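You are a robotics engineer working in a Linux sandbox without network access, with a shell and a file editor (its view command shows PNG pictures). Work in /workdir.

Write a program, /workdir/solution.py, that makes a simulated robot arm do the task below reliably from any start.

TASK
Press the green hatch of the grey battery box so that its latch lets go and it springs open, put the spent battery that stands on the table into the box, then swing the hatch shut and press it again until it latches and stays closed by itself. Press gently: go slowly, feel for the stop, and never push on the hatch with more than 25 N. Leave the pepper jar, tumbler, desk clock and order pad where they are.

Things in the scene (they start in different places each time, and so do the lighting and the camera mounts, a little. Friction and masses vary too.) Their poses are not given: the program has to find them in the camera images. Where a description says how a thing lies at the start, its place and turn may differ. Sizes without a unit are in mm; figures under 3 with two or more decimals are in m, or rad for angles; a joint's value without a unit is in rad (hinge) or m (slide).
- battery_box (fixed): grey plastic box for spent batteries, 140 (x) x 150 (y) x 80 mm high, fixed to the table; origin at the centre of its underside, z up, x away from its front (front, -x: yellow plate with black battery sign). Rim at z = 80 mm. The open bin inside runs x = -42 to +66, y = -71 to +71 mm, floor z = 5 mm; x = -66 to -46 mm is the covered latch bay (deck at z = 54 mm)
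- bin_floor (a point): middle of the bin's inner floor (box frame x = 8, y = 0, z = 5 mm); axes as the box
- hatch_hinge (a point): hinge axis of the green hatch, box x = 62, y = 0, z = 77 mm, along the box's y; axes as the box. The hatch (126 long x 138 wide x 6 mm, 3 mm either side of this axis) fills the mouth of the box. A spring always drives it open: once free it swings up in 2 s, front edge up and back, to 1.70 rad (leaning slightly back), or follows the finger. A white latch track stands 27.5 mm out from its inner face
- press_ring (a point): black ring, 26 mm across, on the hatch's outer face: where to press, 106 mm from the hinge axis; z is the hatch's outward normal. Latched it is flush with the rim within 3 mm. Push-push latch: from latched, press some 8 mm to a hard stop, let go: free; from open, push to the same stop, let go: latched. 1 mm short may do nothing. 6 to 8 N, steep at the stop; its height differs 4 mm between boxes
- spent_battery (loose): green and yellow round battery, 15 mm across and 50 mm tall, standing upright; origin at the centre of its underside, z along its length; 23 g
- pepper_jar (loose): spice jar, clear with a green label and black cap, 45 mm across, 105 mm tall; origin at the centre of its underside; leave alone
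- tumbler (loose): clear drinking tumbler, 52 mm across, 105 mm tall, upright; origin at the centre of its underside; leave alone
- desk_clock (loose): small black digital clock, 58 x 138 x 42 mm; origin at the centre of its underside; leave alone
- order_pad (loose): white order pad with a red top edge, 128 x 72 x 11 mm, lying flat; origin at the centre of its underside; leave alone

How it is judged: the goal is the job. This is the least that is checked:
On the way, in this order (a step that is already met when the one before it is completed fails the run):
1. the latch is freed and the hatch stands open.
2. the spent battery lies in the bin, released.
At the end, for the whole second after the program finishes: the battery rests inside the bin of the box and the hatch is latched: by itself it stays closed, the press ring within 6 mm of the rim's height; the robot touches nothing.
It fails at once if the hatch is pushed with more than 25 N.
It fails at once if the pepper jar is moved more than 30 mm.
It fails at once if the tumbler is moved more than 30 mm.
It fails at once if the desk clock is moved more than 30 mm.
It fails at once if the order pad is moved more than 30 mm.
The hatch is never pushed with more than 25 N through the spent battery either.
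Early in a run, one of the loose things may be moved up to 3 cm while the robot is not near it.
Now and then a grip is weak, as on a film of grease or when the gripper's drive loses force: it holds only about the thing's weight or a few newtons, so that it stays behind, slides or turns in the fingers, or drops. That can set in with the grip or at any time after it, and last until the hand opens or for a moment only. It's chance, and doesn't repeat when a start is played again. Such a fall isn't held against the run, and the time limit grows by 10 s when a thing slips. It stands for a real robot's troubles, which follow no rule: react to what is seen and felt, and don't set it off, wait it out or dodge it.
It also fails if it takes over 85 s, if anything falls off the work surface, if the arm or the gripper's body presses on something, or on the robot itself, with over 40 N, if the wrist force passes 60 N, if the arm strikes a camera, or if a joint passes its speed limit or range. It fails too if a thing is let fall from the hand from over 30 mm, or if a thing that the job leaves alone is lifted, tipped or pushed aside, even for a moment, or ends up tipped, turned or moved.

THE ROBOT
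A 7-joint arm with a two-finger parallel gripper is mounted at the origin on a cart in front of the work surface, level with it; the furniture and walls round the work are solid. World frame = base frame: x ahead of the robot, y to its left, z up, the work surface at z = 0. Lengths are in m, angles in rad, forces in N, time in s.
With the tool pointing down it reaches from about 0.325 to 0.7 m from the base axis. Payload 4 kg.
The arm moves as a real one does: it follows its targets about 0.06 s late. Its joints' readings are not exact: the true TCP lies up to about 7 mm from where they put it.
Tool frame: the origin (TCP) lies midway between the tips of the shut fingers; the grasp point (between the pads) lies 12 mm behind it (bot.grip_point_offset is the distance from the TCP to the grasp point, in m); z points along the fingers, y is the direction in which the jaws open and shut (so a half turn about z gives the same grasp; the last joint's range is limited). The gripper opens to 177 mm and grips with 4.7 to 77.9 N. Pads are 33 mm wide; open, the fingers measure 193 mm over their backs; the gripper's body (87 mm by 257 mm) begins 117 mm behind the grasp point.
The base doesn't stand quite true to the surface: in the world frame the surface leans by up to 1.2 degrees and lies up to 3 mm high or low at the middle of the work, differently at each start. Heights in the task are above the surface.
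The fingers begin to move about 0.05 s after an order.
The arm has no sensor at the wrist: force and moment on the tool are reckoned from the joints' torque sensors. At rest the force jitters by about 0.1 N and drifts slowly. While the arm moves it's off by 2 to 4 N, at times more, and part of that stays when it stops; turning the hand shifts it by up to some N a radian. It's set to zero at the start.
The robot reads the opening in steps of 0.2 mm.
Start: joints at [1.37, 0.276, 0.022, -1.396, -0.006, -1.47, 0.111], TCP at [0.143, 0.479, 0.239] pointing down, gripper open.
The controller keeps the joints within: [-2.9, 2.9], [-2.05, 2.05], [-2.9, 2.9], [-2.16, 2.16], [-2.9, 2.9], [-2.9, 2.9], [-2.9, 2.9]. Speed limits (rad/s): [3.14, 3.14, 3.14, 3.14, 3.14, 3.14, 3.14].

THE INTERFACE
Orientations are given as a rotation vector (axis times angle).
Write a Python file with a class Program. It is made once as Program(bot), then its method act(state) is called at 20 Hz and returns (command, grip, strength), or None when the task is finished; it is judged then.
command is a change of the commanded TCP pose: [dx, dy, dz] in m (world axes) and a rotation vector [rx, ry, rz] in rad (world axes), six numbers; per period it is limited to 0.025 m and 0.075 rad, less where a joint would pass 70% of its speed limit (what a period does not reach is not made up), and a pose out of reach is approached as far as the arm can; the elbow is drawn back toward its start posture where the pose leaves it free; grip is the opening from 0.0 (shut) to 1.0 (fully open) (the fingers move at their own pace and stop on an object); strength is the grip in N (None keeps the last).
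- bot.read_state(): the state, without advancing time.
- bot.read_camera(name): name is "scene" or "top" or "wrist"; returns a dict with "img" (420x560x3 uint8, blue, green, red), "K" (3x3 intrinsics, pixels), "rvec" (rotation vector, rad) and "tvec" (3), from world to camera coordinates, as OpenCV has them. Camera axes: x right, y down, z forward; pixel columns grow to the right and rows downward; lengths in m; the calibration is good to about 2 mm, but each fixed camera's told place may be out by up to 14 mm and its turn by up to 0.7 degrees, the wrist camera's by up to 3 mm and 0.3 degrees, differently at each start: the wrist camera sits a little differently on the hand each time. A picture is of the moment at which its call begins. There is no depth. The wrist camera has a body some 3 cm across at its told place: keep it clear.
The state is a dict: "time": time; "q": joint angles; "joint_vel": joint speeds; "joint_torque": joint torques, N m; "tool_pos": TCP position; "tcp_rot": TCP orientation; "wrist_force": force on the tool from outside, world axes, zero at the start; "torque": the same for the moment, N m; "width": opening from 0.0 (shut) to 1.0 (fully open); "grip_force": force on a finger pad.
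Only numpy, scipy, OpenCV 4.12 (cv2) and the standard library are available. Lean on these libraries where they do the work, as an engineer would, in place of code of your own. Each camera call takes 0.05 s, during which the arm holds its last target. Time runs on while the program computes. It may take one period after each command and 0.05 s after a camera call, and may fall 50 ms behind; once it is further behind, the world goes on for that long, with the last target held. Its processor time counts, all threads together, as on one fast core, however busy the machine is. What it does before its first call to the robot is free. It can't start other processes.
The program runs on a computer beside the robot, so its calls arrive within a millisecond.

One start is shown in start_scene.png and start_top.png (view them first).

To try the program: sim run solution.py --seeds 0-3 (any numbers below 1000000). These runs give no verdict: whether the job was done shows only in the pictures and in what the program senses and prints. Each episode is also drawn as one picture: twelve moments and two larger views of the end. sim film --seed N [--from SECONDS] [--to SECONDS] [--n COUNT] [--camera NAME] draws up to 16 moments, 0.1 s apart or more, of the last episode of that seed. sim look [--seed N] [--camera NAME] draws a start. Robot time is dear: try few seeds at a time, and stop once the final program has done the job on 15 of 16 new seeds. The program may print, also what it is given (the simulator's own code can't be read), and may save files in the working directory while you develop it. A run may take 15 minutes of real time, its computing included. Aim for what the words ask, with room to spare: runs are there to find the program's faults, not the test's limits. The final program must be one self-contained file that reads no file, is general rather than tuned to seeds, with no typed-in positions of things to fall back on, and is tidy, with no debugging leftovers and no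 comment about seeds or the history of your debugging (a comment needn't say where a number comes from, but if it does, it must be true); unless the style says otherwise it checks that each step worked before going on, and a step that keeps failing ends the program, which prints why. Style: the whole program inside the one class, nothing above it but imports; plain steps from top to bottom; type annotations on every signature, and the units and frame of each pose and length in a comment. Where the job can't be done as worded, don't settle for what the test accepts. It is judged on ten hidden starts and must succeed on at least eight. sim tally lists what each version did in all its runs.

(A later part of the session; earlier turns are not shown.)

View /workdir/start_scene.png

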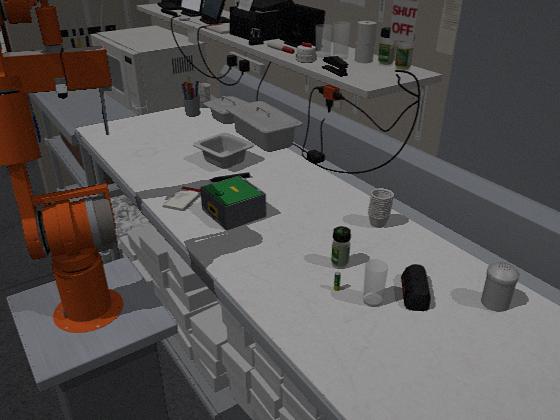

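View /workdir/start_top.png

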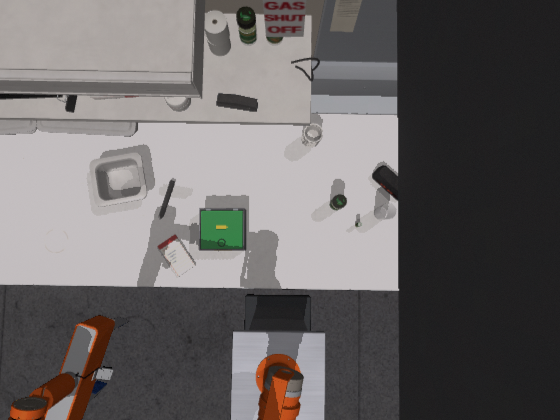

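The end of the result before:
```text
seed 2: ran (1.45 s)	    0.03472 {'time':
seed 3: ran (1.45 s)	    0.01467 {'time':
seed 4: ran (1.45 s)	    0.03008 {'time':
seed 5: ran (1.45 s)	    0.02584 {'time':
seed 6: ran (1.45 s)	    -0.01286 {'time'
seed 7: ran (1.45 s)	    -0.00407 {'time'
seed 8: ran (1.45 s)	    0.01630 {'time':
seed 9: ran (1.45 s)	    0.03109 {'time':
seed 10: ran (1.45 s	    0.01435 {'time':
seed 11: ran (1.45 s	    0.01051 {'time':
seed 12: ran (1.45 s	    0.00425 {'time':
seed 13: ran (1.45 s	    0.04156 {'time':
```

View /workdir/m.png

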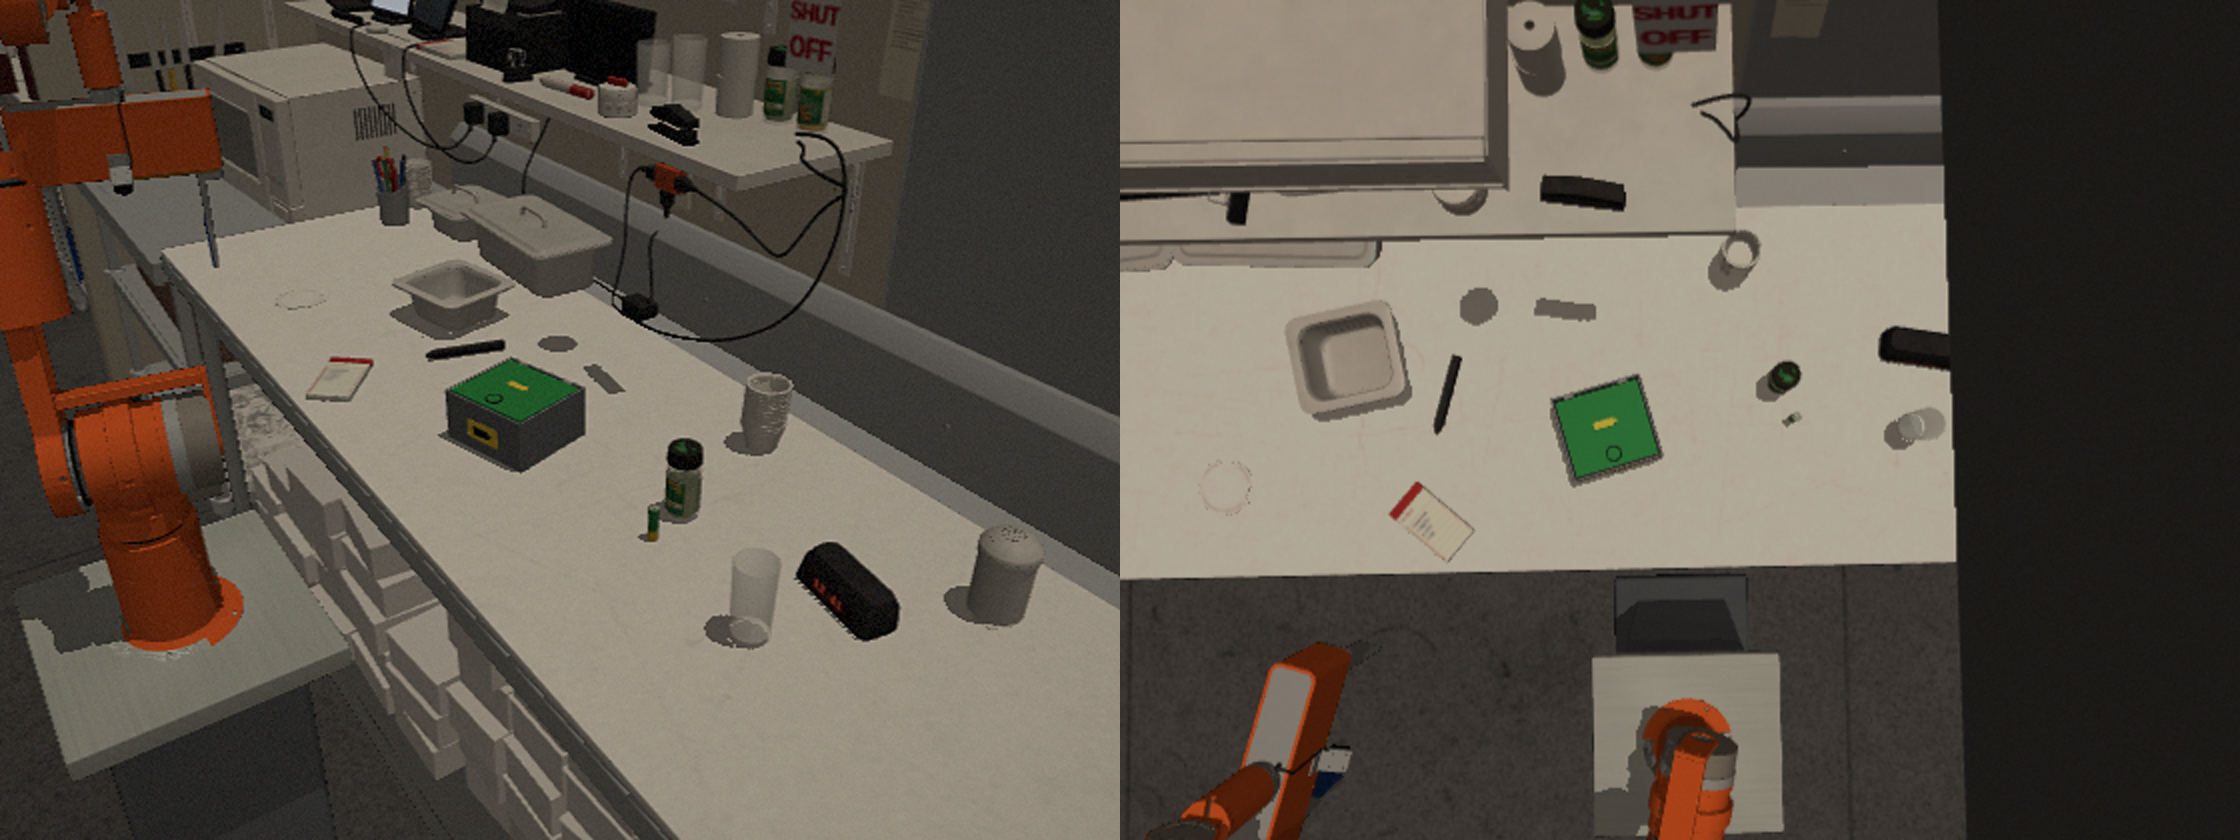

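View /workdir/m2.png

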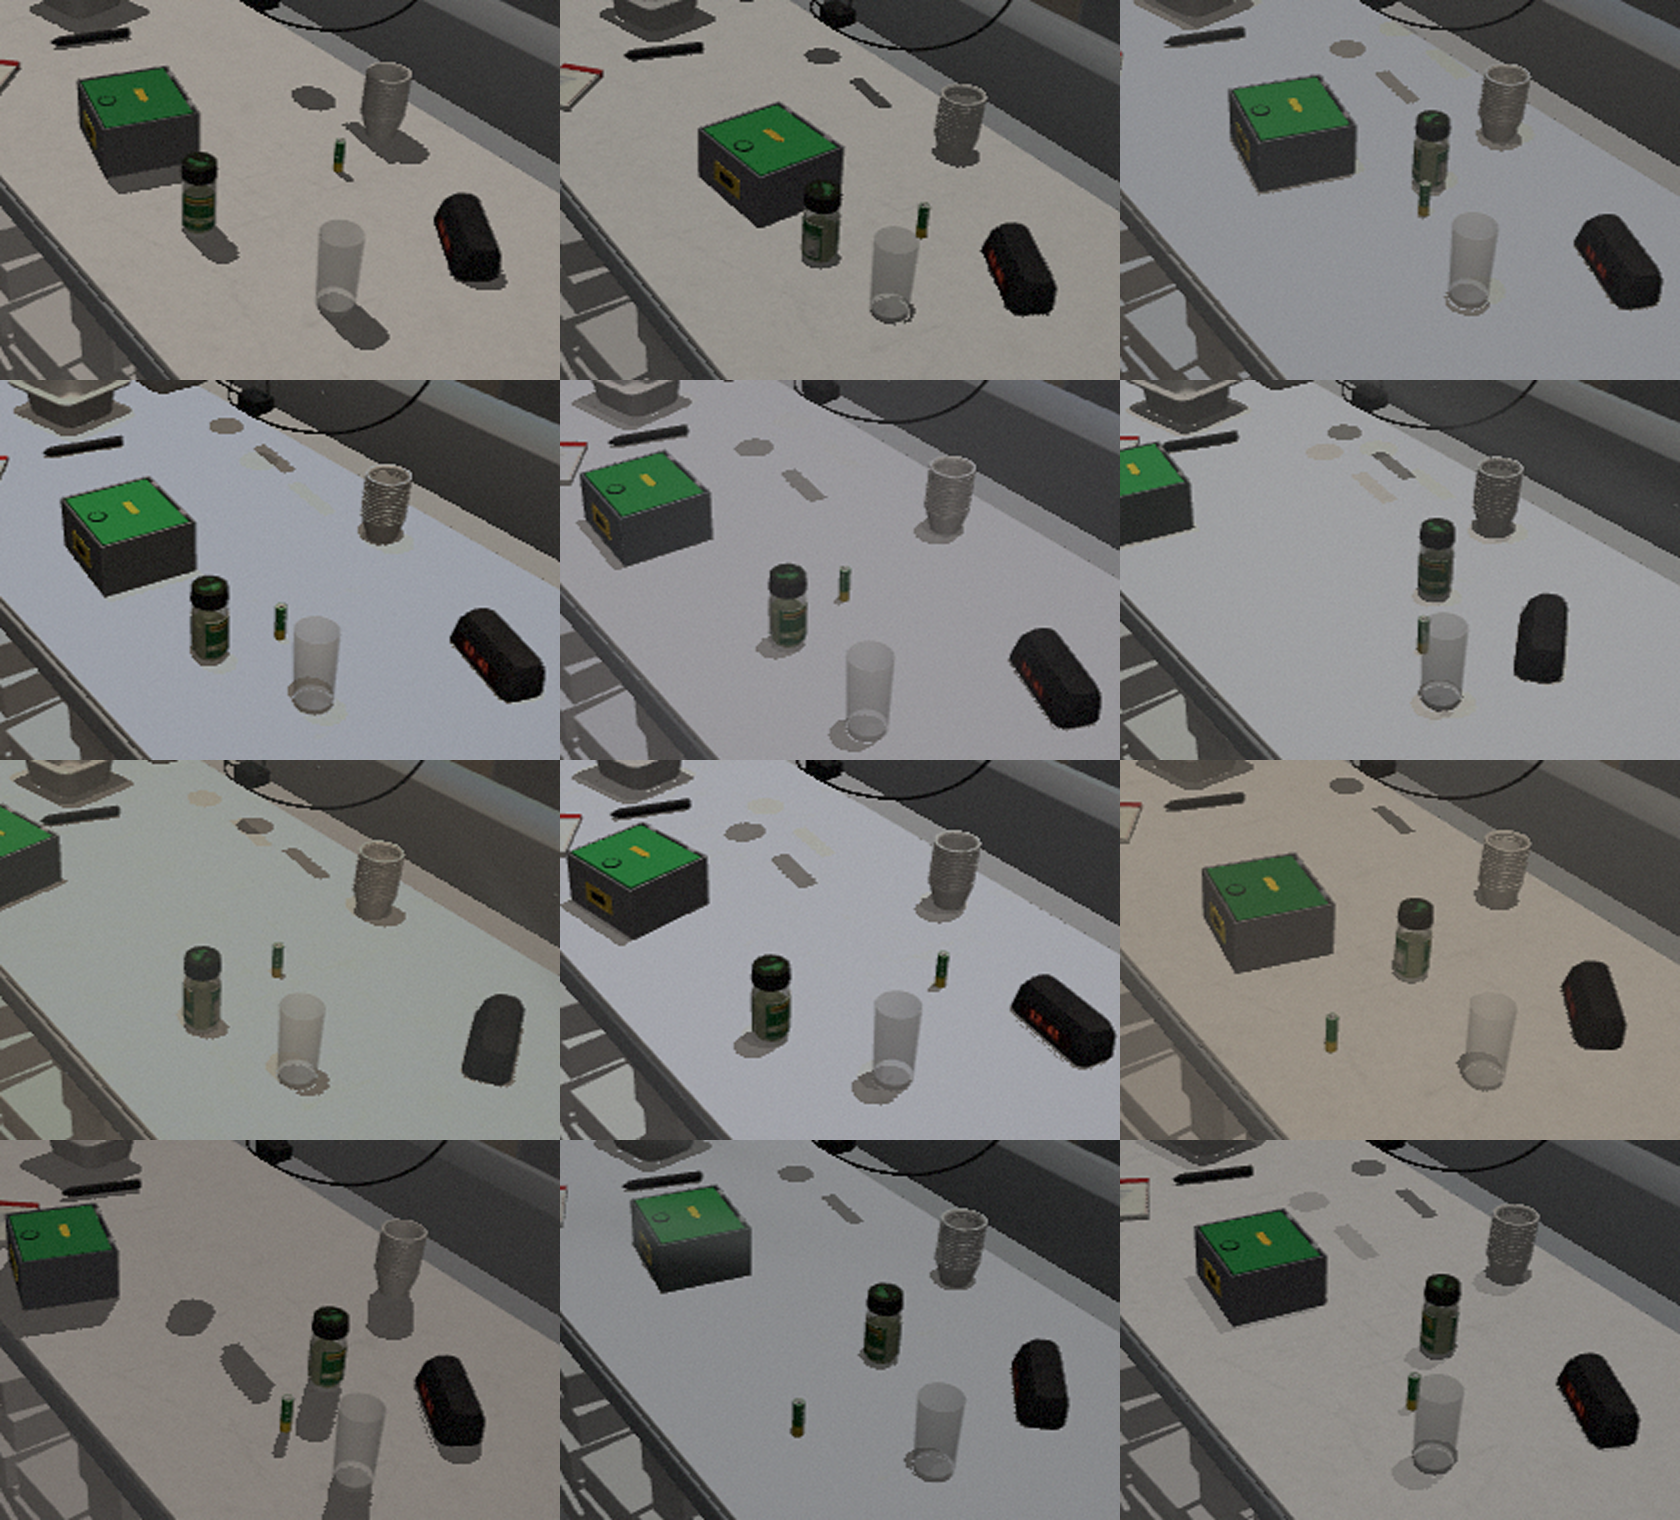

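```bash
cd /workdir; cat > u.py <<'E'
import pickle,cv2,numpy as np
np.set_printoptions(precision=4,suppress=True,linewidth=170)
def L(f): return pickle.load(open(f,'rb'))
def ray(c,uv):
    R=cv2.Rodrigues(np.array(c['rvec']))[0];o=-R.T@c['tvec'];d=R.T@np.linalg.inv(c['K'])@[*uv,1];return o,d/np.linalg.norm(d)
def pl(c,uv,z):
    o,d=ray(c,uv);return o+d*(z-o[2])/d[2]
def tri(rs):
    A=sum(np.eye(3)-np.outer(d,d) for o,d in rs);b=sum((np.eye(3)-np.outer(d,d))@o for o,d in rs);return np.linalg.solve(A,b)
def mont(I,n,f='m.png'):
    I=list(I)
    while len(I)%n: I.append(I[0]*0)
    cv2.imwrite(f,np.vstack([np.hstack(I[i:i+n]) for i in range(0,len(I),n)]))
E
python3 - <<'E'
from u import *
d=L('d/start1.pkl')
print('shelf',tri([ray(d['scene'],(368,90)),ray(d['top'],(308,116))]))
print('cups',tri([ray(d['scene'],(384,192)),ray(d['top'],(310,125))]))
print('edge',pl(d['top'],(200,285),0),pl(d['top'],(350,103),0))
bat=[(338,172),(922,236),(1423,216),(280,638),(844,600),(1422,652),(277,976),(941,987),(1331,1051),(286,1431),(798,1436),(1412,1409)]
jar=[(198,224),(820,257),(1429,186),(209,652),(787,637),(1434,592),(201,1026),(770,1032),(1410,972),(327,1378),(881,1355),(1438,1348)]
tum=[(336,300),(890,308),(1468,295),(313,698),(866,727),(1440,696),(297,1074),(893,1075),(1485,1075),(354,1476),(934,1467),(1434,1458)]
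for k in range(2,14):
    d=L(f'd/start{k}.pkl');i=k-2
    f=lambda p:pl(d['scene'],((p[0]-560*(i%3))/2+190,(p[1]-380*(i//3))/2+150),0)[:2]
    im=d['top']['img'].astype(int);m=((im[...,1]-np.maximum(im[...,0],im[...,2]))>20).astype(np.uint8)
    c=max(cv2.findContours(m,0,1)[0],key=cv2.contourArea);r=cv2.minAreaRect(np.float32([pl(d['top'],p[0],.08)[:2] for p in c]))
    b,j,t=f(bat[i]),f(jar[i]),f(tum[i]);n=np.linalg.norm
    print(k,np.array(r[0]),np.array(r[1]),round((r[2]+45)%90-45),b,j,t,np.array([n(b),n(b-j),n(b-t)]))
E
cat > probe1.py <<'E'
import numpy as np, pickle, cv2
from scipy.spatial.transform import Rotation as Ro
def pl(c,uv,z):
    R=cv2.Rodrigues(np.array(c['rvec']))[0];o=-R.T@c['tvec'];d=np.c_[uv,np.ones(len(uv))]@np.linalg.inv(c['K']).T@R
    return o+d*((z-o[2])/d[:,2:])
class Program:
    def __init__(s,bot):
        s.bot=bot;s.st=bot.read_state();s.p=np.array(s.st['tool_pos']);s.R=Ro.from_rotvec(s.st['tcp_rot']);s.g=1.;s.it=s.run();s.log=[];s.pics={};s.tag=''
    def act(s,st):
        s.st=st;s.log.append((s.tag,s.p.copy(),st))
        c=next(s.it,None)
        if c is None:
            pickle.dump((s.log,s.pics),open('/workdir/d/p1.pkl','wb'));return None
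        return c,s.g,20.
    def step(s,p,R):
        c=np.r_[p-s.p,(R*s.R.inv()).as_rotvec()];s.p=np.array(p);s.R=R;return c
    def wait(s,n):
        for _ in range(n): yield np.zeros(6)
    def move(s,p,R,v=.3):
        p0,R0=s.p,s.R;w=(R*R0.inv()).as_rotvec();n=int(max(np.linalg.norm(p-p0)/v,np.linalg.norm(w)/1.)*1.5*20)+4
        for i in range(1,n+1):
            u=i/n;u=u*u*(3-2*u);yield s.step(p0+(p-p0)*u,Ro.from_rotvec(w*u)*R0)
    def down(s,y,t=0): return Ro.from_euler('ZYX',[y,-t,np.pi])
    def snap(s,k):
        s.pics[k]={n:s.bot.read_camera(n) for n in ('wrist','scene','top')};s.pics[k]['st']=s.st;return s.pics[k]
    def box(s,c):
        im=c['img'].astype(int);m=((im[...,1]-np.maximum(im[...,0],im[...,2]))>20).astype(np.uint8)
        k=max(cv2.findContours(m,0,1)[0],key=cv2.contourArea);r=cv2.minAreaRect(np.float32(pl(c,k[:,0],.08)[:,:2]));print(r)
        return np.r_[r[0],0],np.radians((r[2]+45)%90-45)
    def run(s):
        b,y=s.box(s.snap('0')['top']);Z=Ro.from_euler('z',y)
        yield from s.move(b+Z.apply([-.03,0,.2]),s.down(y));yield from s.wait(6)
        b,y=s.box(s.snap('box')['wrist']);Z=Ro.from_euler('z',y);s.g=0.
        yield from s.move(b+Z.apply([-.043,0,.105]),s.down(y),.1);yield from s.wait(10)
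        s.box(s.snap('low')['wrist']);s.tag='press';F=[]
        for i in range(200):
            yield s.step(s.p-[0,0,.0003],s.R);F.append(s.st['wrist_force'][2])
            if i>15 and F[-1]-np.mean(F[8:15])>12: break
        s.tag='hold';yield from s.wait(3);s.tag='up'
        for i in range(30): yield s.step(s.p+[0,0,.0005],s.R)
        h=b+Z.apply([.063,0,.077]);r=s.p-h;s.tag='arc'
        for u in np.linspace(0,1,40): yield s.step(h+Ro.from_rotvec(Z.apply([0,.6*u,0])).apply(r)*(1+.55*u),s.R)
        s.tag='w';yield from s.wait(30);s.snap('open')
        s.g=.3
        yield from s.move(np.array([.45,-.26,.18]),s.down(-.4));yield from s.wait(6);s.snap('bat')
        yield from s.move(np.array([.40,-.2,.14]),s.down(-.4));yield from s.wait(6);s.snap('bat2')
E
sim run probe1.py --seeds 1
```

```text
shelf [ 0.7645 -0.0596  0.3933]
cups [ 0.8173 -0.0906  0.0942]
edge [0.2874 0.2963 0.    ] [ 0.903 -0.23   0.   ]
2 [0.511  0.0752] [0.1389 0.1282] -14 [ 0.6932 -0.134 ] [ 0.4605 -0.1297] [ 0.5112 -0.3468] [0.7061 0.2328 0.28  ]
3 [ 0.5373 -0.042 ] [0.128  0.1384] 3 [ 0.6402 -0.2352] [ 0.498  -0.2077] [ 0.514  -0.3283] [0.682  0.1448 0.1568]
4 [0.5257 0.0297] [0.138  0.1266] -15 [ 0.5936 -0.187 ] [ 0.642 -0.139] [ 0.543  -0.3371] [0.6224 0.0681 0.1585]
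5 [0.4876 0.066 ] [0.1379 0.127 ] -8 [ 0.5362 -0.214 ] [ 0.4482 -0.1853] [ 0.496 -0.326] [0.5773 0.0926 0.119 ]
6 [0.4598 0.1484] [0.1382 0.1274] -4 [ 0.5982 -0.1337] [ 0.4906 -0.1535] [ 0.4697 -0.3398] [0.613  0.1094 0.2429]
7 [0.402  0.2455] [0.1387 0.1272] -9 [ 0.5313 -0.2713] [ 0.6305 -0.1794] [ 0.4933 -0.348 ] [0.5965 0.1352 0.0856]
8 [0.3949 0.2914] [0.1286 0.1397] 10 [ 0.6098 -0.159 ] [ 0.4628 -0.1905] [ 0.5069 -0.3268] [0.6302 0.1503 0.1968]
9 [0.4629 0.165 ] [0.1277 0.1387] 9 [ 0.6714 -0.2303] [ 0.4354 -0.1785] [ 0.5085 -0.3251] [0.7098 0.2416 0.1885]
10 [0.4807 0.009 ] [0.1372 0.1254] -12 [ 0.4326 -0.232 ] [ 0.6154 -0.1553] [ 0.5582 -0.3671] [0.4908 0.1983 0.1845]
11 [0.3993 0.1847] [0.1371 0.1259] -16 [ 0.4689 -0.283 ] [ 0.5766 -0.2274] [ 0.4887 -0.3852] [0.5477 0.1212 0.1041]
12 [0.5206 0.1707] [0.1382 0.1278] -11 [ 0.431  -0.2681] [ 0.6157 -0.1925] [ 0.5344 -0.3919] [0.5076 0.1996 0.1613]
13 [0.5057 0.0678] [0.1379 0.1268] -8 [ 0.5145 -0.2716] [ 0.6204 -0.1902] [ 0.4821 -0.3546] [0.5817 0.1335 0.0891]
seed 1: ran (21.45 s)
  peaks (forces smoothed over 0.04 s; joint_speed as a share of its limit): {'wrist_N': 17.13, 'joint_speed': 0.23}
  printed:
    ((0.5268217921257019, 0.13887840509414673), (0.12705861032009125, 0.13746242225170135), 15.366496086120605)
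    ((0.5368572473526001, 0.12990665435791016), (0.12485849857330322, 0.1390877068042755), 15.299274444580078)
    ((0.5360773205757141, 0.12970687448978424), (0.12536665797233582, 0.1380554735660553), 16.182186126708984)
seed 1 drawn, picture: /workdir/pics/film_15_1.png
1 run
```

```bash
cd /workdir; python3 - <<'E'
from u import *
log,P=L('d/p1.pkl')
mont([P[k]['wrist']['img'] for k in ('box','low','open','bat','bat2')]+[P[k]['scene']['img'] for k in ('low','open','bat')]+[P['bat']['top']['img']],3)
for i,(t,p,s) in enumerate(log):
    if (t in('press','hold','up') and (i%3==0 or s['wrist_force'][2]>8)) or i%10==0: print(t,round(s['time'],2),p,(s['tool_pos']-p)*1e3,s['wrist_force'].round(1),round(s['width'],2))
for k in P: print(k,P[k]['st']['q'])
E
```

View /workdir/m.png

```text
 0.0 [0.1394 0.4794 0.2369] [0. 0. 0.] [0. 0. 0.] 1.0
 0.65 [0.1717 0.448  0.2335] [-2.5314  5.3839  2.2972] [ 0.1  3.2 -0.1] 1.0
 1.15 [0.2505 0.3714 0.2254] [-5.2597  8.3195  2.7213] [-1.1  1.2 -2.5] 1.0
 1.65 [0.3484 0.2762 0.2154] [-7.4257  7.4091  3.3321] [-1.6  0.5 -1.1] 1.0
 2.15 [0.4381 0.189  0.2061] [-7.4079  4.8106  2.6874] [-1.9  2.2 -1. ] 1.0
 2.65 [0.4923 0.1364 0.2006] [-0.6941 -1.8656  2.5811] [-2.2  0.4  0.6] 1.0
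 3.15 [0.4979 0.1309 0.2   ] [4.2185 2.2245 1.0053] [-2.1  2.3 -0.3] 1.0
 3.8 [0.4973 0.1281 0.178 ] [3.2459 0.14   5.8402] [-2.5  3.  -0.8] 0.54
 4.3 [0.4962 0.1225 0.1351] [3.5752 0.3182 6.1402] [-2.8  1.4  0.6] 0.01
 4.8 [0.4954 0.1187 0.1061] [ 3.4807 -0.0879  2.8995] [-1.  2.  1.] 0.0
 5.3 [0.4954 0.1186 0.105 ] [ 3.0798 -0.3707 -0.0004] [-2.   2.1  1.9] 0.0
press 5.7 [0.4954 0.1186 0.1041] [ 3.5181 -0.2083  1.8006] [-3.7  0.8  1.4] 0.0
press 5.85 [0.4954 0.1186 0.1032] [ 3.4937 -0.2073  1.8815] [-3.4 -0.2  1.2] 0.0
press 5.95 [0.4954 0.1186 0.1026] [ 3.503  -0.225   1.9271] [-4.2  1.3  1. ] 0.0
press 6.0 [0.4954 0.1186 0.1023] [ 3.5022 -0.2209  1.9309] [-5.2  0.6  1.2] 0.0
press 6.15 [0.4954 0.1186 0.1014] [ 3.5041 -0.2341  1.9511] [-4.   1.2  0.5] 0.0
press 6.3 [0.4954 0.1186 0.1005] [ 3.5    -0.2218  1.9538] [-5.2  1.9 -0.1] 0.0
press 6.45 [0.4954 0.1186 0.0996] [ 3.4831 -0.2156  1.9445] [-4.5  1.8  0.5] 0.0
press 6.6 [0.4954 0.1186 0.0987] [ 3.5027 -0.2023  1.9705] [-1.8  1.6 -0. ] 0.0
press 6.75 [0.4954 0.1186 0.0978] [ 3.509  -0.2219  2.0054] [-2.3  1.4  0.6] 0.0
press 6.9 [0.4954 0.1186 0.0969] [ 3.4973 -0.209   2.0471] [-1.5  2.   0.1] 0.0
press 6.95 [0.4954 0.1186 0.0966] [ 3.5211 -0.2149  2.0772] [-1.1  2.4  1. ] 0.0
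press 7.05 [0.4954 0.1186 0.096 ] [ 3.5166 -0.2093  2.1294] [0.1 1.  0.2] 0.0
press 7.2 [0.4954 0.1186 0.0951] [ 3.5577 -0.1929  2.2561] [-2.1  0.1  0.5] 0.0
press 7.35 [0.4954 0.1186 0.0942] [ 3.5955 -0.1627  2.3822] [-2.8 -0.1  1.1] 0.0
press 7.45 [0.4954 0.1186 0.0936] [ 3.6092 -0.1551  2.4988] [-3.8  0.5  0.8] 0.0
press 7.5 [0.4954 0.1186 0.0933] [ 3.6473 -0.1544  2.5572] [-3.9  0.9  1.1] 0.0
press 7.65 [0.4954 0.1186 0.0924] [ 3.6754 -0.1524  2.7134] [-2.5  0.1  0.9] 0.0
press 7.8 [0.4954 0.1186 0.0915] [ 3.7379 -0.1202  2.9171] [-1.6  0.6  2.1] 0.0
press 7.95 [0.4954 0.1186 0.0906] [ 3.6862 -0.1261  2.7499] [-1.1 -0.9  1.9] 0.0
press 8.1 [0.4954 0.1186 0.0897] [ 3.5865 -0.1796  2.3192] [-1.6  0.2  2.3] 0.0
press 8.25 [0.4954 0.1186 0.0888] [ 3.5183 -0.2191  2.0776] [-2.4  2.   1.5] 0.0
press 8.4 [0.4954 0.1186 0.0879] [ 3.5195 -0.22    2.0008] [-2.6  0.7  1.4] 0.0
press 8.45 [0.4954 0.1186 0.0876] [ 3.4963 -0.2169  1.9849] [-2.7  0.9  0.4] 0.0
press 8.55 [0.4954 0.1186 0.087 ] [ 3.486  -0.2276  1.9491] [-3.1  0.8  1.7] 0.0
press 8.7 [0.4954 0.1186 0.0861] [ 3.4862 -0.2181  1.9541] [-3.4  0.4  1.2] 0.0
press 8.85 [0.4954 0.1186 0.0852] [ 3.4936 -0.2207  1.9545] [-3.3  1.4  1.8] 0.0
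press 8.95 [0.4954 0.1186 0.0846] [ 3.4925 -0.2147  1.9555] [-3.7  1.2  0.8] 0.0
press 9.0 [0.4954 0.1186 0.0843] [ 3.4944 -0.2337  1.9553] [-3.5  1.5  0.6] 0.0
press 9.15 [0.4954 0.1186 0.0834] [ 3.4901 -0.2231  1.9566] [-2.3 -0.6  1.5] 0.0
press 9.3 [0.4954 0.1186 0.0825] [ 3.4989 -0.2175  1.9641] [-2.7  1.8  0.8] 0.0
press 9.45 [0.4954 0.1186 0.0816] [ 3.4954 -0.2148  1.9622] [-2.4  0.5  0.7] 0.0
press 9.6 [0.4954 0.1186 0.0807] [ 3.4813 -0.2167  1.9551] [-2.   1.7  1.3] 0.0
press 9.75 [0.4954 0.1186 0.0798] [ 3.4911 -0.2407  2.0872] [-2.6  2.   4.3] 0.0
press 9.9 [0.4954 0.1186 0.0789] [ 3.4852 -0.2331  2.544 ] [-5.2  1.7  6.5] 0.0
press 9.95 [0.4954 0.1186 0.0786] [ 3.4825 -0.229   2.5687] [-4.9  0.7  6. ] 0.0
press 10.05 [0.4954 0.1186 0.078 ] [ 3.4437 -0.2538  2.5244] [-3.9  0.6  6.4] 0.0
press 10.2 [0.4954 0.1186 0.0771] [ 3.4146 -0.2331  2.5335] [-2.3  0.4  6.4] 0.0
press 10.35 [0.4954 0.1186 0.0762] [ 3.3799 -0.285   2.5667] [-3.6 -0.2  6.9] 0.0
press 10.45 [0.4954 0.1186 0.0756] [ 3.3699 -0.2596  2.6794] [-3.4  0.7  8.5] 0.0
press 10.5 [0.4954 0.1186 0.0753] [ 3.3803 -0.2776  2.7317] [-2.7  1.8  8.7] 0.0
press 10.65 [0.4954 0.1186 0.0744] [ 3.3624 -0.2918  2.7679] [-3.5  1.3  7.4] 0.0
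press 10.8 [0.4954 0.1186 0.0735] [ 3.3597 -0.3412  2.8705] [-3.3  0.1  8.7] 0.0
press 10.85 [0.4954 0.1186 0.0732] [ 3.3623 -0.3125  2.8903] [-3.1  1.2  8.6] 0.0
press 10.9 [0.4954 0.1186 0.0729] [ 3.3691 -0.3106  2.9016] [-2.6  0.9  8.7] 0.0
press 10.95 [0.4954 0.1186 0.0726] [ 3.3645 -0.3078  2.9129] [-3.6  0.9  7.8] 0.0
press 11.1 [0.4954 0.1186 0.0717] [ 3.3571 -0.319   2.8721] [-3.5  1.8  6.8] 0.0
press 11.15 [0.4954 0.1186 0.0714] [ 3.3781 -0.3221  2.8985] [-3.7  0.8  8.1] 0.0
press 11.2 [0.4954 0.1186 0.0711] [ 3.39   -0.3151  3.1489] [-4.5  0.7 10.4] 0.0
press 11.25 [0.4954 0.1186 0.0708] [ 3.3844 -0.3387  3.4028] [-5.2  0.4 11.7] 0.0
press 11.3 [0.4954 0.1186 0.0705] [ 3.3845 -0.3407  3.6574] [-5.6  0.1 13.1] 0.0
hold 11.35 [0.4954 0.1186 0.0705] [ 3.3905 -0.3333  3.6462] [-5.8  0.3 14.3] 0.0
hold 11.4 [0.4954 0.1186 0.0705] [ 3.3817 -0.3233  3.6231] [-5.9  0.3 14.9] 0.0
hold 11.45 [0.4954 0.1186 0.0705] [ 3.392  -0.3455  3.6298] [-6.   0.2 15. ] 0.0
up 11.5 [0.4954 0.1186 0.071 ] [ 3.3965 -0.3262  3.1198] [-6.1  0.1 15.3] 0.0
up 11.55 [0.4954 0.1186 0.0715] [ 3.3948 -0.3464  2.6137] [-6.2  0.2 15.5] 0.0
up 11.6 [0.4954 0.1186 0.072 ] [ 3.4022 -0.3361  2.1104] [-6.4  0.2 15.6] 0.0
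up 11.65 [0.4954 0.1186 0.0725] [ 3.4099 -0.3329  1.6157] [-6.4  0.  15.7] 0.0
up 11.7 [0.4954 0.1186 0.073 ] [ 3.3794 -0.3245  1.1229] [-5.7  0.1 14.8] 0.0
up 11.75 [0.4954 0.1186 0.0735] [ 3.3535 -0.3211  0.6401] [-4.5  0.7 13.9] 0.0
up 11.8 [0.4954 0.1186 0.074 ] [ 3.3295 -0.3489  0.1449] [-4.   0.4 12.9] 0.0
up 11.85 [0.4954 0.1186 0.0745] [ 3.342  -0.3321 -0.2854] [-3.3 -0.2 11.5] 0.0
up 11.9 [0.4954 0.1186 0.075 ] [ 3.3147 -0.3548 -0.7465] [-2.3  0.   9.2] 0.0
up 11.95 [0.4954 0.1186 0.0755] [ 3.3021 -0.3423 -1.1678] [-1.5 -0.2  7.3] 0.0
up 12.0 [0.4954 0.1186 0.076 ] [ 3.3058 -0.3487 -1.5726] [-1.3 -0.4  5.7] 0.0
up 12.15 [0.4954 0.1186 0.0775] [ 3.311  -0.318  -1.9736] [-1.4 -0.3  6.2] 0.0
up 12.3 [0.4954 0.1186 0.079 ] [ 3.3297 -0.3445 -2.0282] [-2.4  0.8  7.9] 0.0
up 12.45 [0.4954 0.1186 0.0805] [ 3.3496 -0.2844 -2.0836] [-3.2  0.9  7.2] 0.0
up 12.6 [0.4954 0.1186 0.082 ] [ 3.3641 -0.2709 -2.3538] [-2.9  2.4  6.8] 0.0
up 12.75 [0.4954 0.1186 0.0835] [ 3.4544 -0.2438 -1.8171] [-4.3  1.8  5.5] 0.0
up 12.9 [0.4954 0.1186 0.085 ] [ 3.6519 -0.1823 -0.2637] [-0.7  2.   3.2] 0.0
up 12.95 [0.4954 0.1186 0.0855] [ 3.7327 -0.1851  0.1144] [-1.8  1.3  3.9] 0.0
arc 13.45 [0.4848 0.1157 0.103 ] [5.5638 0.4426 0.1814] [1.2 3.1 4.4] 0.0
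arc 13.95 [0.4765 0.1134 0.1261] [ 2.6353 -0.6535 -1.6562] [-0.7  1.6  1.1] 0.0
arc 14.45 [0.4727 0.1123 0.1522] [ 1.95   -0.8368 -1.4945] [-3.4  1.6 -2. ] 0.0
arc 14.95 [0.474  0.1127 0.1806] [ 2.8903 -0.1702 -1.1597] [-2.7  0.6 -0.5] 0.0
w 15.45 [0.474  0.1127 0.1806] [ 3.617  -0.1045  2.0001] [-2.  -0.9 -0.6] 0.0
w 15.95 [0.474  0.1127 0.1806] [ 3.7312 -0.1243  2.004 ] [-3.4 -0.7 -1.5] 0.0
w 16.45 [0.474  0.1127 0.1806] [ 3.7993 -0.1327  1.993 ] [-3.4 -0.9 -1. ] 0.0
w 17.1 [0.4704 0.057  0.1805] [4.7054 9.2347 1.7491] [-3.1  3.5 -0.5] 0.3
w 17.6 [ 0.4624 -0.0668  0.1803] [ 2.3159 12.6199  2.1389] [-2.4  2.6  0.6] 0.3
w 18.1 [ 0.4543 -0.1939  0.1801] [0.935  8.8983 2.162 ] [-1.1  0.2  0.1] 0.3
w 18.6 [ 0.45   -0.2593  0.18  ] [ 1.3775 -0.1145  2.1151] [-3.3  1.7 -0.4] 0.3
w 19.25 [ 0.4422 -0.2506  0.1737] [ 7.2121 -6.0039  4.5471] [-1.8  1.2  0.2] 0.3
w 19.75 [ 0.4  -0.2   0.14] [2.3148 1.0559 2.2892] [-4.7  1.  -1.8] 0.3
0 [ 1.3719  0.2757  0.0262 -1.4    -0.004  -1.4678  0.111 ]
box [ 0.5196  0.3811 -0.2264 -1.3764  0.082  -1.3915  0.0285]
low [ 0.4196  0.4067 -0.1118 -1.5917  0.0449 -1.1461  0.0367]
open [ 0.3489  0.2806 -0.0093 -1.543  -0.0005 -1.3154  0.0786]
bat [-0.295   0.3884 -0.1758 -1.4139  0.0657 -1.3429 -0.0675]
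bat2 [-0.2132  0.251  -0.1537 -1.7068  0.0377 -1.1858  0.0277]
```

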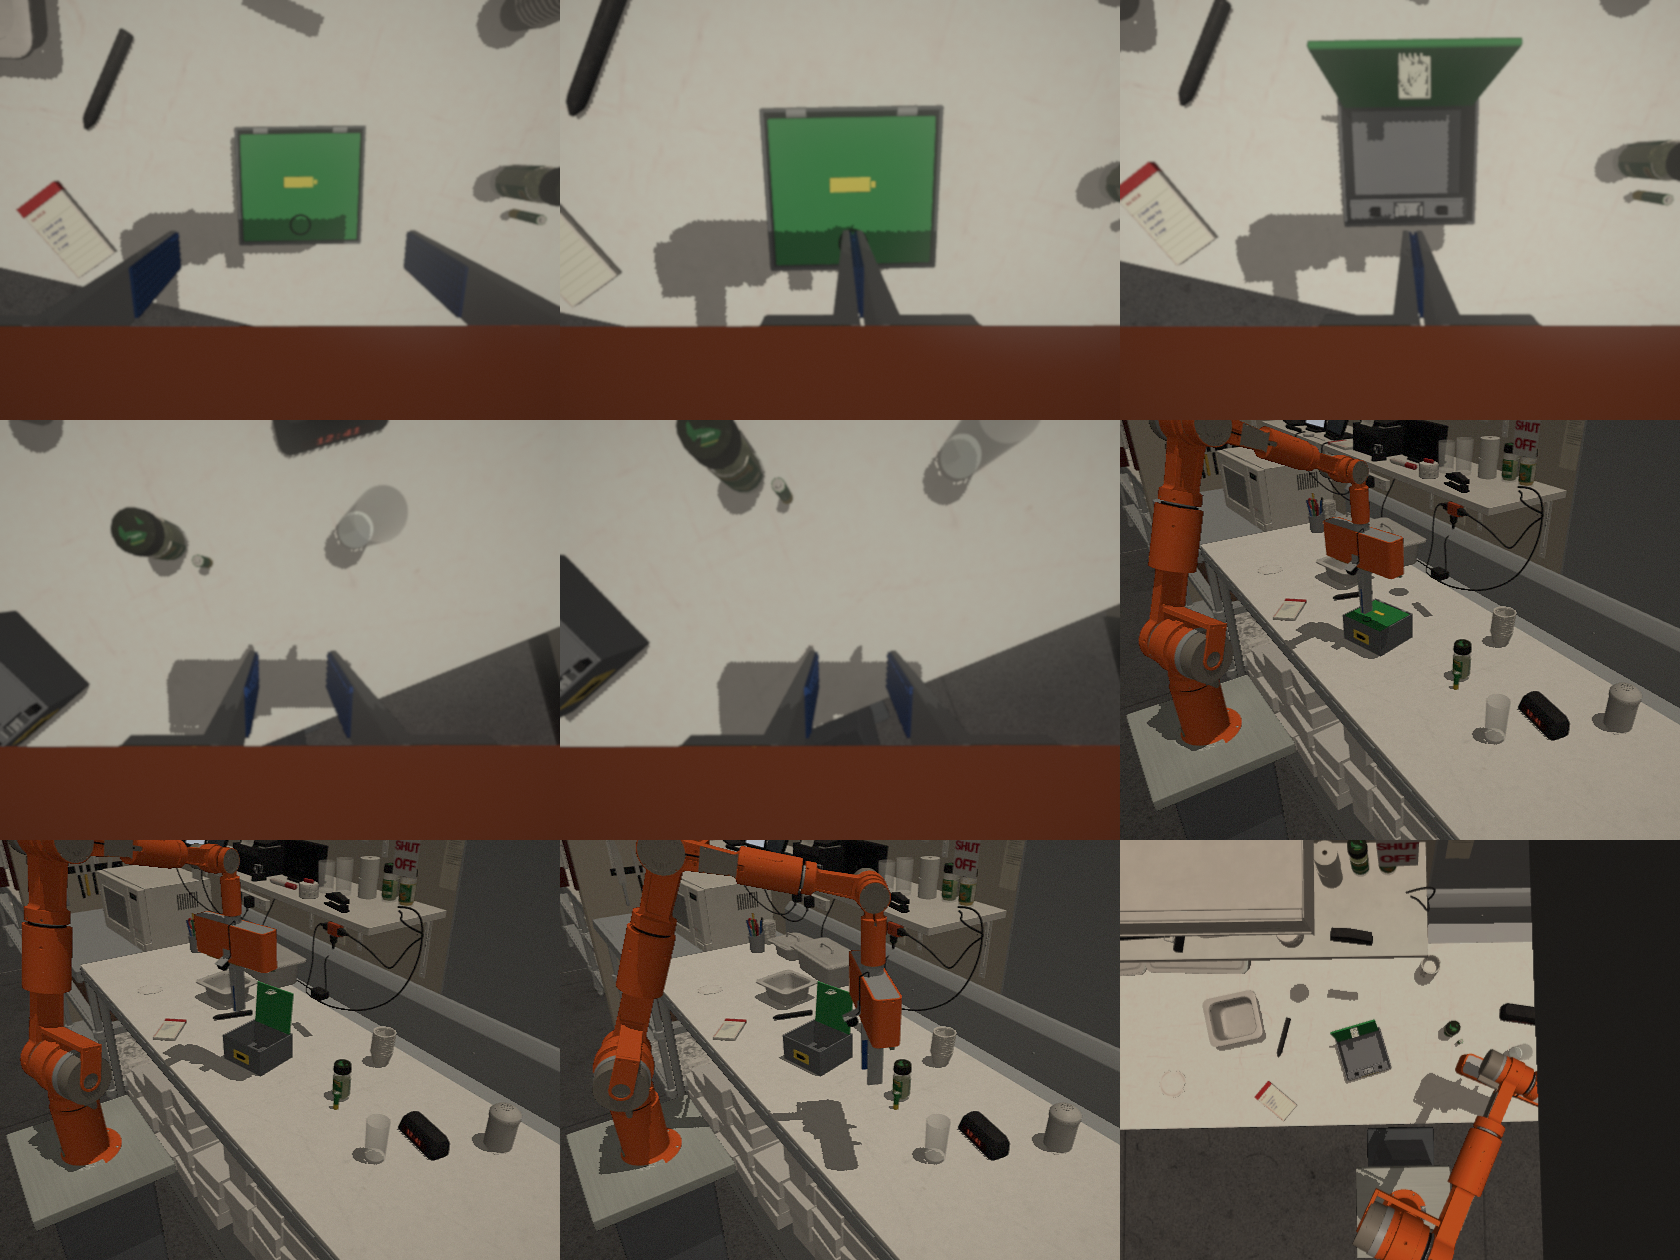

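```bash
cd /workdir; python3 - <<'E'
from u import *
from scipy.spatial.transform import Rotation as Ro
from scipy.optimize import least_squares
log,P=L('d/p1.pkl')
def z(im,x,y,w): return cv2.resize(im[y-w:y+w,x-w:x+w],(560,560),interpolation=cv2.INTER_CUBIC)
mont([z(P['bat']['scene']['img'],305,185,70),z(P['low']['scene']['img'],245,125,70),z(P['bat']['wrist']['img'],200,142,28),z(P['bat2']['wrist']['img'],220,72,28),z(P['open']['wrist']['img'],528,192,28),z(P['bat']['wrist']['img'],298,270,70)],3)
def fk(q,l):
    R=Ro.identity();p=np.zeros(3)
    for a,ax,d in zip(q,['z','y','z','-y','z','y','z'],[l[0],0,l[1],0,l[2],0,l[3]]):
        R=R*Ro.from_euler(ax[-1],-a if ax[0]=='-' else a);p=p+R.apply([0,0,d])
    return p
S=[s for _,_,s in log[::8]]
r=least_squares(lambda l:np.concatenate([fk(s['q']*[1,1,1,1,1,-1,1],l)-s['tool_pos'] for s in S]),[.36,.42,.4,.35]);print(r.x,abs(r.fun).max())
for k in('bat','low'):print(P[k]['st'])
E
```

View /workdir/m.png

```text
[11.657   0.2806  0.4087 11.6412] 0.0937498783157647
{'time': 18.95, 'q': array([-0.295 ,  0.3884, -0.1758, -1.4139,  0.0657, -1.3429, -0.0675]), 'joint_vel': array([-0.0479,  0.001 ,  0.0738, -0.0013, -0.0386, -0.0003,  0.0295]), 'joint_torque': array([ -0.8865, -31.1628,   1.3564,  11.1322,  -1.3603,  -0.3393,  -0.0314]), 'tool_pos': array([ 0.4547, -0.2602,  0.1808]), 'tcp_rot': array([ 3.0746, -0.6314,  0.0026]), 'wrist_force': array([-3.0012, -0.3372, -0.0586]), 'torque': array([-0.0351,  0.0835, -0.1844]), 'grip_force': 0.0, 'width': 0.29975197294250283}
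{'time': 5.4, 'q': array([ 0.4196,  0.4067, -0.1118, -1.5917,  0.0449, -1.1461,  0.0367]), 'joint_vel': array([-0.0298, -0.0176,  0.037 , -0.0069, -0.0168, -0.0014,  0.0163]), 'joint_torque': array([ -3.2637, -29.8208,  -0.3358,   7.1256,  -1.6164,   0.7933,   0.2693]), 'tool_pos': array([0.4986, 0.1182, 0.1055]), 'tcp_rot': array([3.1115, 0.4094, 0.0005]), 'wrist_force': array([-1.7998,  1.3952,  2.6443]), 'torque': array([ 0.0189, -0.1729,  0.1151]), 'grip_force': 0.0, 'width': 0.0020744081172491546}
```

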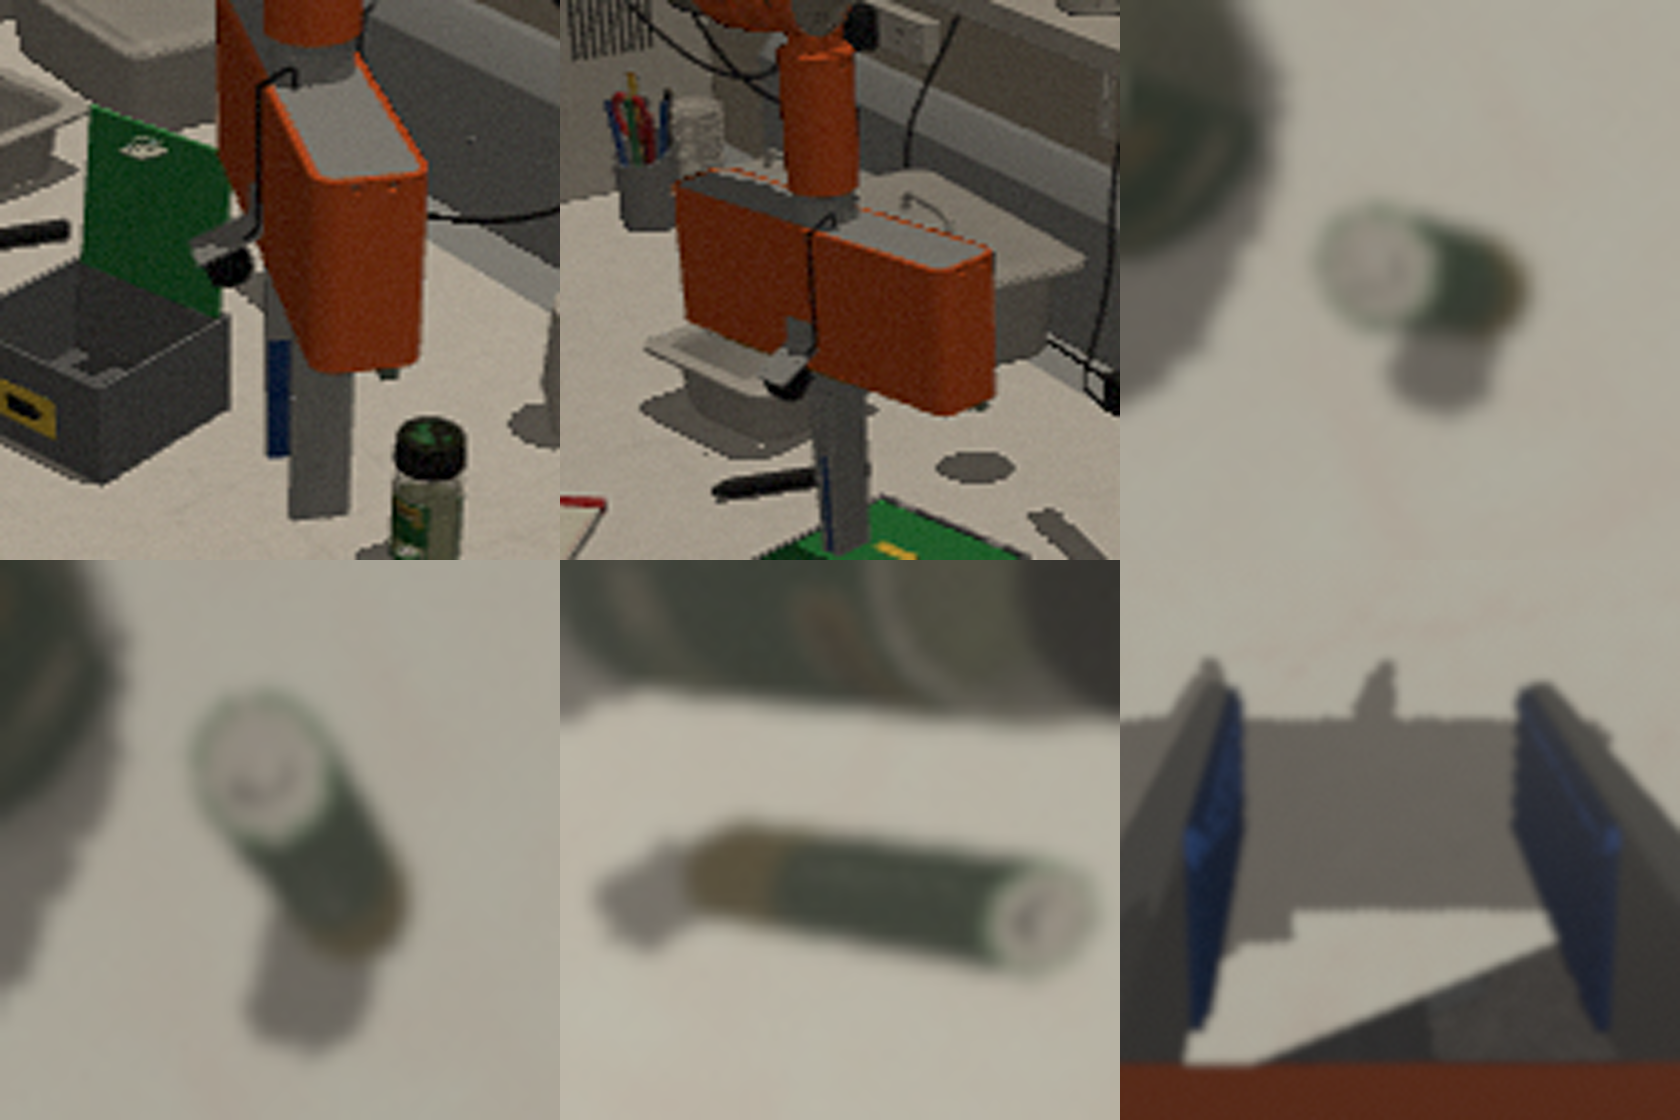

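```bash
cd /workdir; python3 - <<'E'
from u import *
from scipy.spatial.transform import Rotation as Ro
from scipy.optimize import least_squares
log,P=L('d/p1.pkl')
def fk(q,l):
    R=Ro.identity();p=np.zeros(3)
    for a,ax,d in zip(q*[1,1,1,-1,1,-1,1],'zyzyzyz',[[0,0,l[0]],[0,0,0],[l[4],0,l[1]],[l[5],0,0],[0,0,l[2]],[0,0,0],[0,0,l[3]]]):
        R=R*Ro.from_euler(ax,a);p=p+R.apply(d)
    return p,R
S=[s for _,_,s in log[::4]]
print(max((fk(s['q'],np.zeros(6))[1]*Ro.from_rotvec(s['tcp_rot']).inv()).magnitude() for s in S))
A=[];b=[]
for s in S:
    R=Ro.identity();row=[np.eye(3)[:,2:]]
    for i,(a,ax) in enumerate(zip(s['q']*[1,1,1,-1,1,-1,1],'zyzyzyz')):
        R=R*Ro.from_euler(ax,a);row.append(R.as_matrix()[:,[0,1] if ax=='z' else [0,2]])
    A.append(np.hstack(row));b.append(s['tool_pos'])
A=np.vstack(A);b=np.concatenate(b);x=np.linalg.lstsq(A,b,rcond=None)[0];print(x[0],x[1:].reshape(-1,2),abs(A@x-b).max())
E
for s in $(seq 20 59); do sim look --seed $s --camera top; done > looks.txt; python3 - <<'E'
import sys;sys.path.insert(0,'/workdir')
from u import *
c0=L('/workdir/d/start0.pkl')['top'];o=[]
for l in ['x /workdir/pics/look_1.png']+list(open('/workdir/looks.txt')):
    im=cv2.imread(l.split()[1]).astype(int);m=((im[...,1]-np.maximum(im[...,0],im[...,2]))>20).astype(np.uint8)
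    c=max(cv2.findContours(m,0,1)[0],key=cv2.contourArea);r=cv2.minAreaRect(np.float32([pl(c0,p[0],.08)[:2] for p in c]))
    o.append([*r[0],np.hypot(*r[0]),(r[2]+45)%90-45])
o=np.array(o);print(o[np.argsort(o[:,0])].round(3))
E
```

```text
3.141592653589793
0.23389999999999483 [[ 0.      0.0656]
 [ 0.      0.4486]
 [-0.     -0.0658]
 [ 0.      0.3753]
 [-0.     -0.0527]
 [ 0.      0.3888]
 [ 0.      0.    ]] 1.4988010832439613e-15
[[  0.453   0.173   0.485 -15.657]
 [  0.454   0.208   0.499 -10.338]
 [  0.455   0.187   0.492  -5.793]
 [  0.467   0.192   0.505  15.392]
 [  0.472   0.081   0.478 -16.654]
 [  0.48    0.137   0.5     6.704]
 [  0.484   0.08    0.491  -6.183]
 [  0.5    -0.01    0.5    12.782]
 [  0.505   0.21    0.547  10.783]
 [  0.506   0.008   0.506  15.035]
 [  0.51    0.173   0.538  -3.319]
 [  0.512   0.046   0.514 -16.635]
 [  0.513  -0.073   0.518   5.018]
 [  0.518   0.044   0.52   11.388]
 [  0.519   0.098   0.528  16.539]
 [  0.52   -0.082   0.527  -5.44 ]
 [  0.526   0.141   0.545   2.514]
 [  0.526   0.057   0.529   9.203]
 [  0.53    0.133   0.547  13.836]
 [  0.531   0.161   0.555  -5.942]
 [  0.533   0.117   0.546  -7.324]
 [  0.536   0.026   0.537 -10.631]
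 [  0.554   0.092   0.561   4.384]
 [  0.571   0.083   0.577   4.973]
 [  0.58    0.032   0.581   2.06 ]
 [  0.583   0.168   0.607  -8.405]
 [  0.586   0.105   0.595   7.296]
 [  0.588   0.135   0.603 -12.064]
 [  0.589   0.039   0.59    4.207]
 [  0.589   0.191   0.619  -8.408]
 [  0.594   0.101   0.603   7.934]
 [  0.595   0.141   0.612   5.946]
 [  0.601   0.075   0.606  -0.233]
 [  0.604   0.178   0.629   2.051]
 [  0.61    0.137   0.625 -14.922]
 [  0.613   0.216   0.65   -3.239]
 [  0.613   0.067   0.617  -0.258]
 [  0.614   0.219   0.652  -8.426]
 [  0.621   0.046   0.623   2.452]
 [  0.623   0.149   0.641 -17.284]
 [  0.655   0.21    0.688 -14.95 ]]
```

```bash
cd /workdir; python3 - <<'E'
from u import *
log,P=L('d/p1.pkl')
def maps(img):
    f=cv2.GaussianBlur(img.astype(np.float32),(0,0),.7)+10
    s=f[::6,::6].reshape(-1,3);w=np.median(s[s.sum(1)>np.percentile(s.sum(1),75)],0)
    b,g,r=cv2.split(np.log(f/w));return g-np.maximum(r,b), np.minimum(g-b,(r-b)/1.2)-2*np.maximum(g-r,0),(r+g+b)/3
bat=[(338,172),(922,236),(1423,216),(280,638),(844,600),(1422,652),(277,976),(941,987),(1331,1051),(286,1431),(798,1436),(1412,1409)]
C=[(P['bat']['wrist']['img'],185,135),(P['bat2']['wrist']['img'],205,65),(P['open']['wrist']['img'],525,180)]
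for k in (4,5,8,10,7):
    i=k-2;p=bat[i];C.append((L(f'd/start{k}.pkl')['scene']['img'],int((p[0]-560*(i%3))/2+190),int((p[1]-380*(i//3))/2+140)))
R=[[],[],[]]
for im,x,y in C:
    g,ye,l=maps(im);c=lambda a:a[y-34:y+34,x-34:x+34]
    print(c(g).max(),c(ye).max(),c(l).min())
    for j,a in enumerate([c(im),cv2.applyColorMap(np.uint8(np.clip(c(g)/.3,0,1)*255),2),cv2.applyColorMap(np.uint8(np.clip(c(ye)/.3,0,1)*255),2)]):R[j].append(cv2.resize(a,(238,238),interpolation=0))
mont(sum(R,[]),8)
E
```

View /workdir/m.png

```text
0.10264456 0.13744602 -1.3520225
0.08066952 0.12424207 -1.246814
0.0793888 0.1669935 -1.1626805
0.24556422 0.50221664 -1.400046
0.70703423 1.1315248 -2.6063197
0.20958364 0.4454717 -1.2013093
0.23967206 0.5130458 -0.94423175
0.19928169 0.38595122 -1.3134798
```

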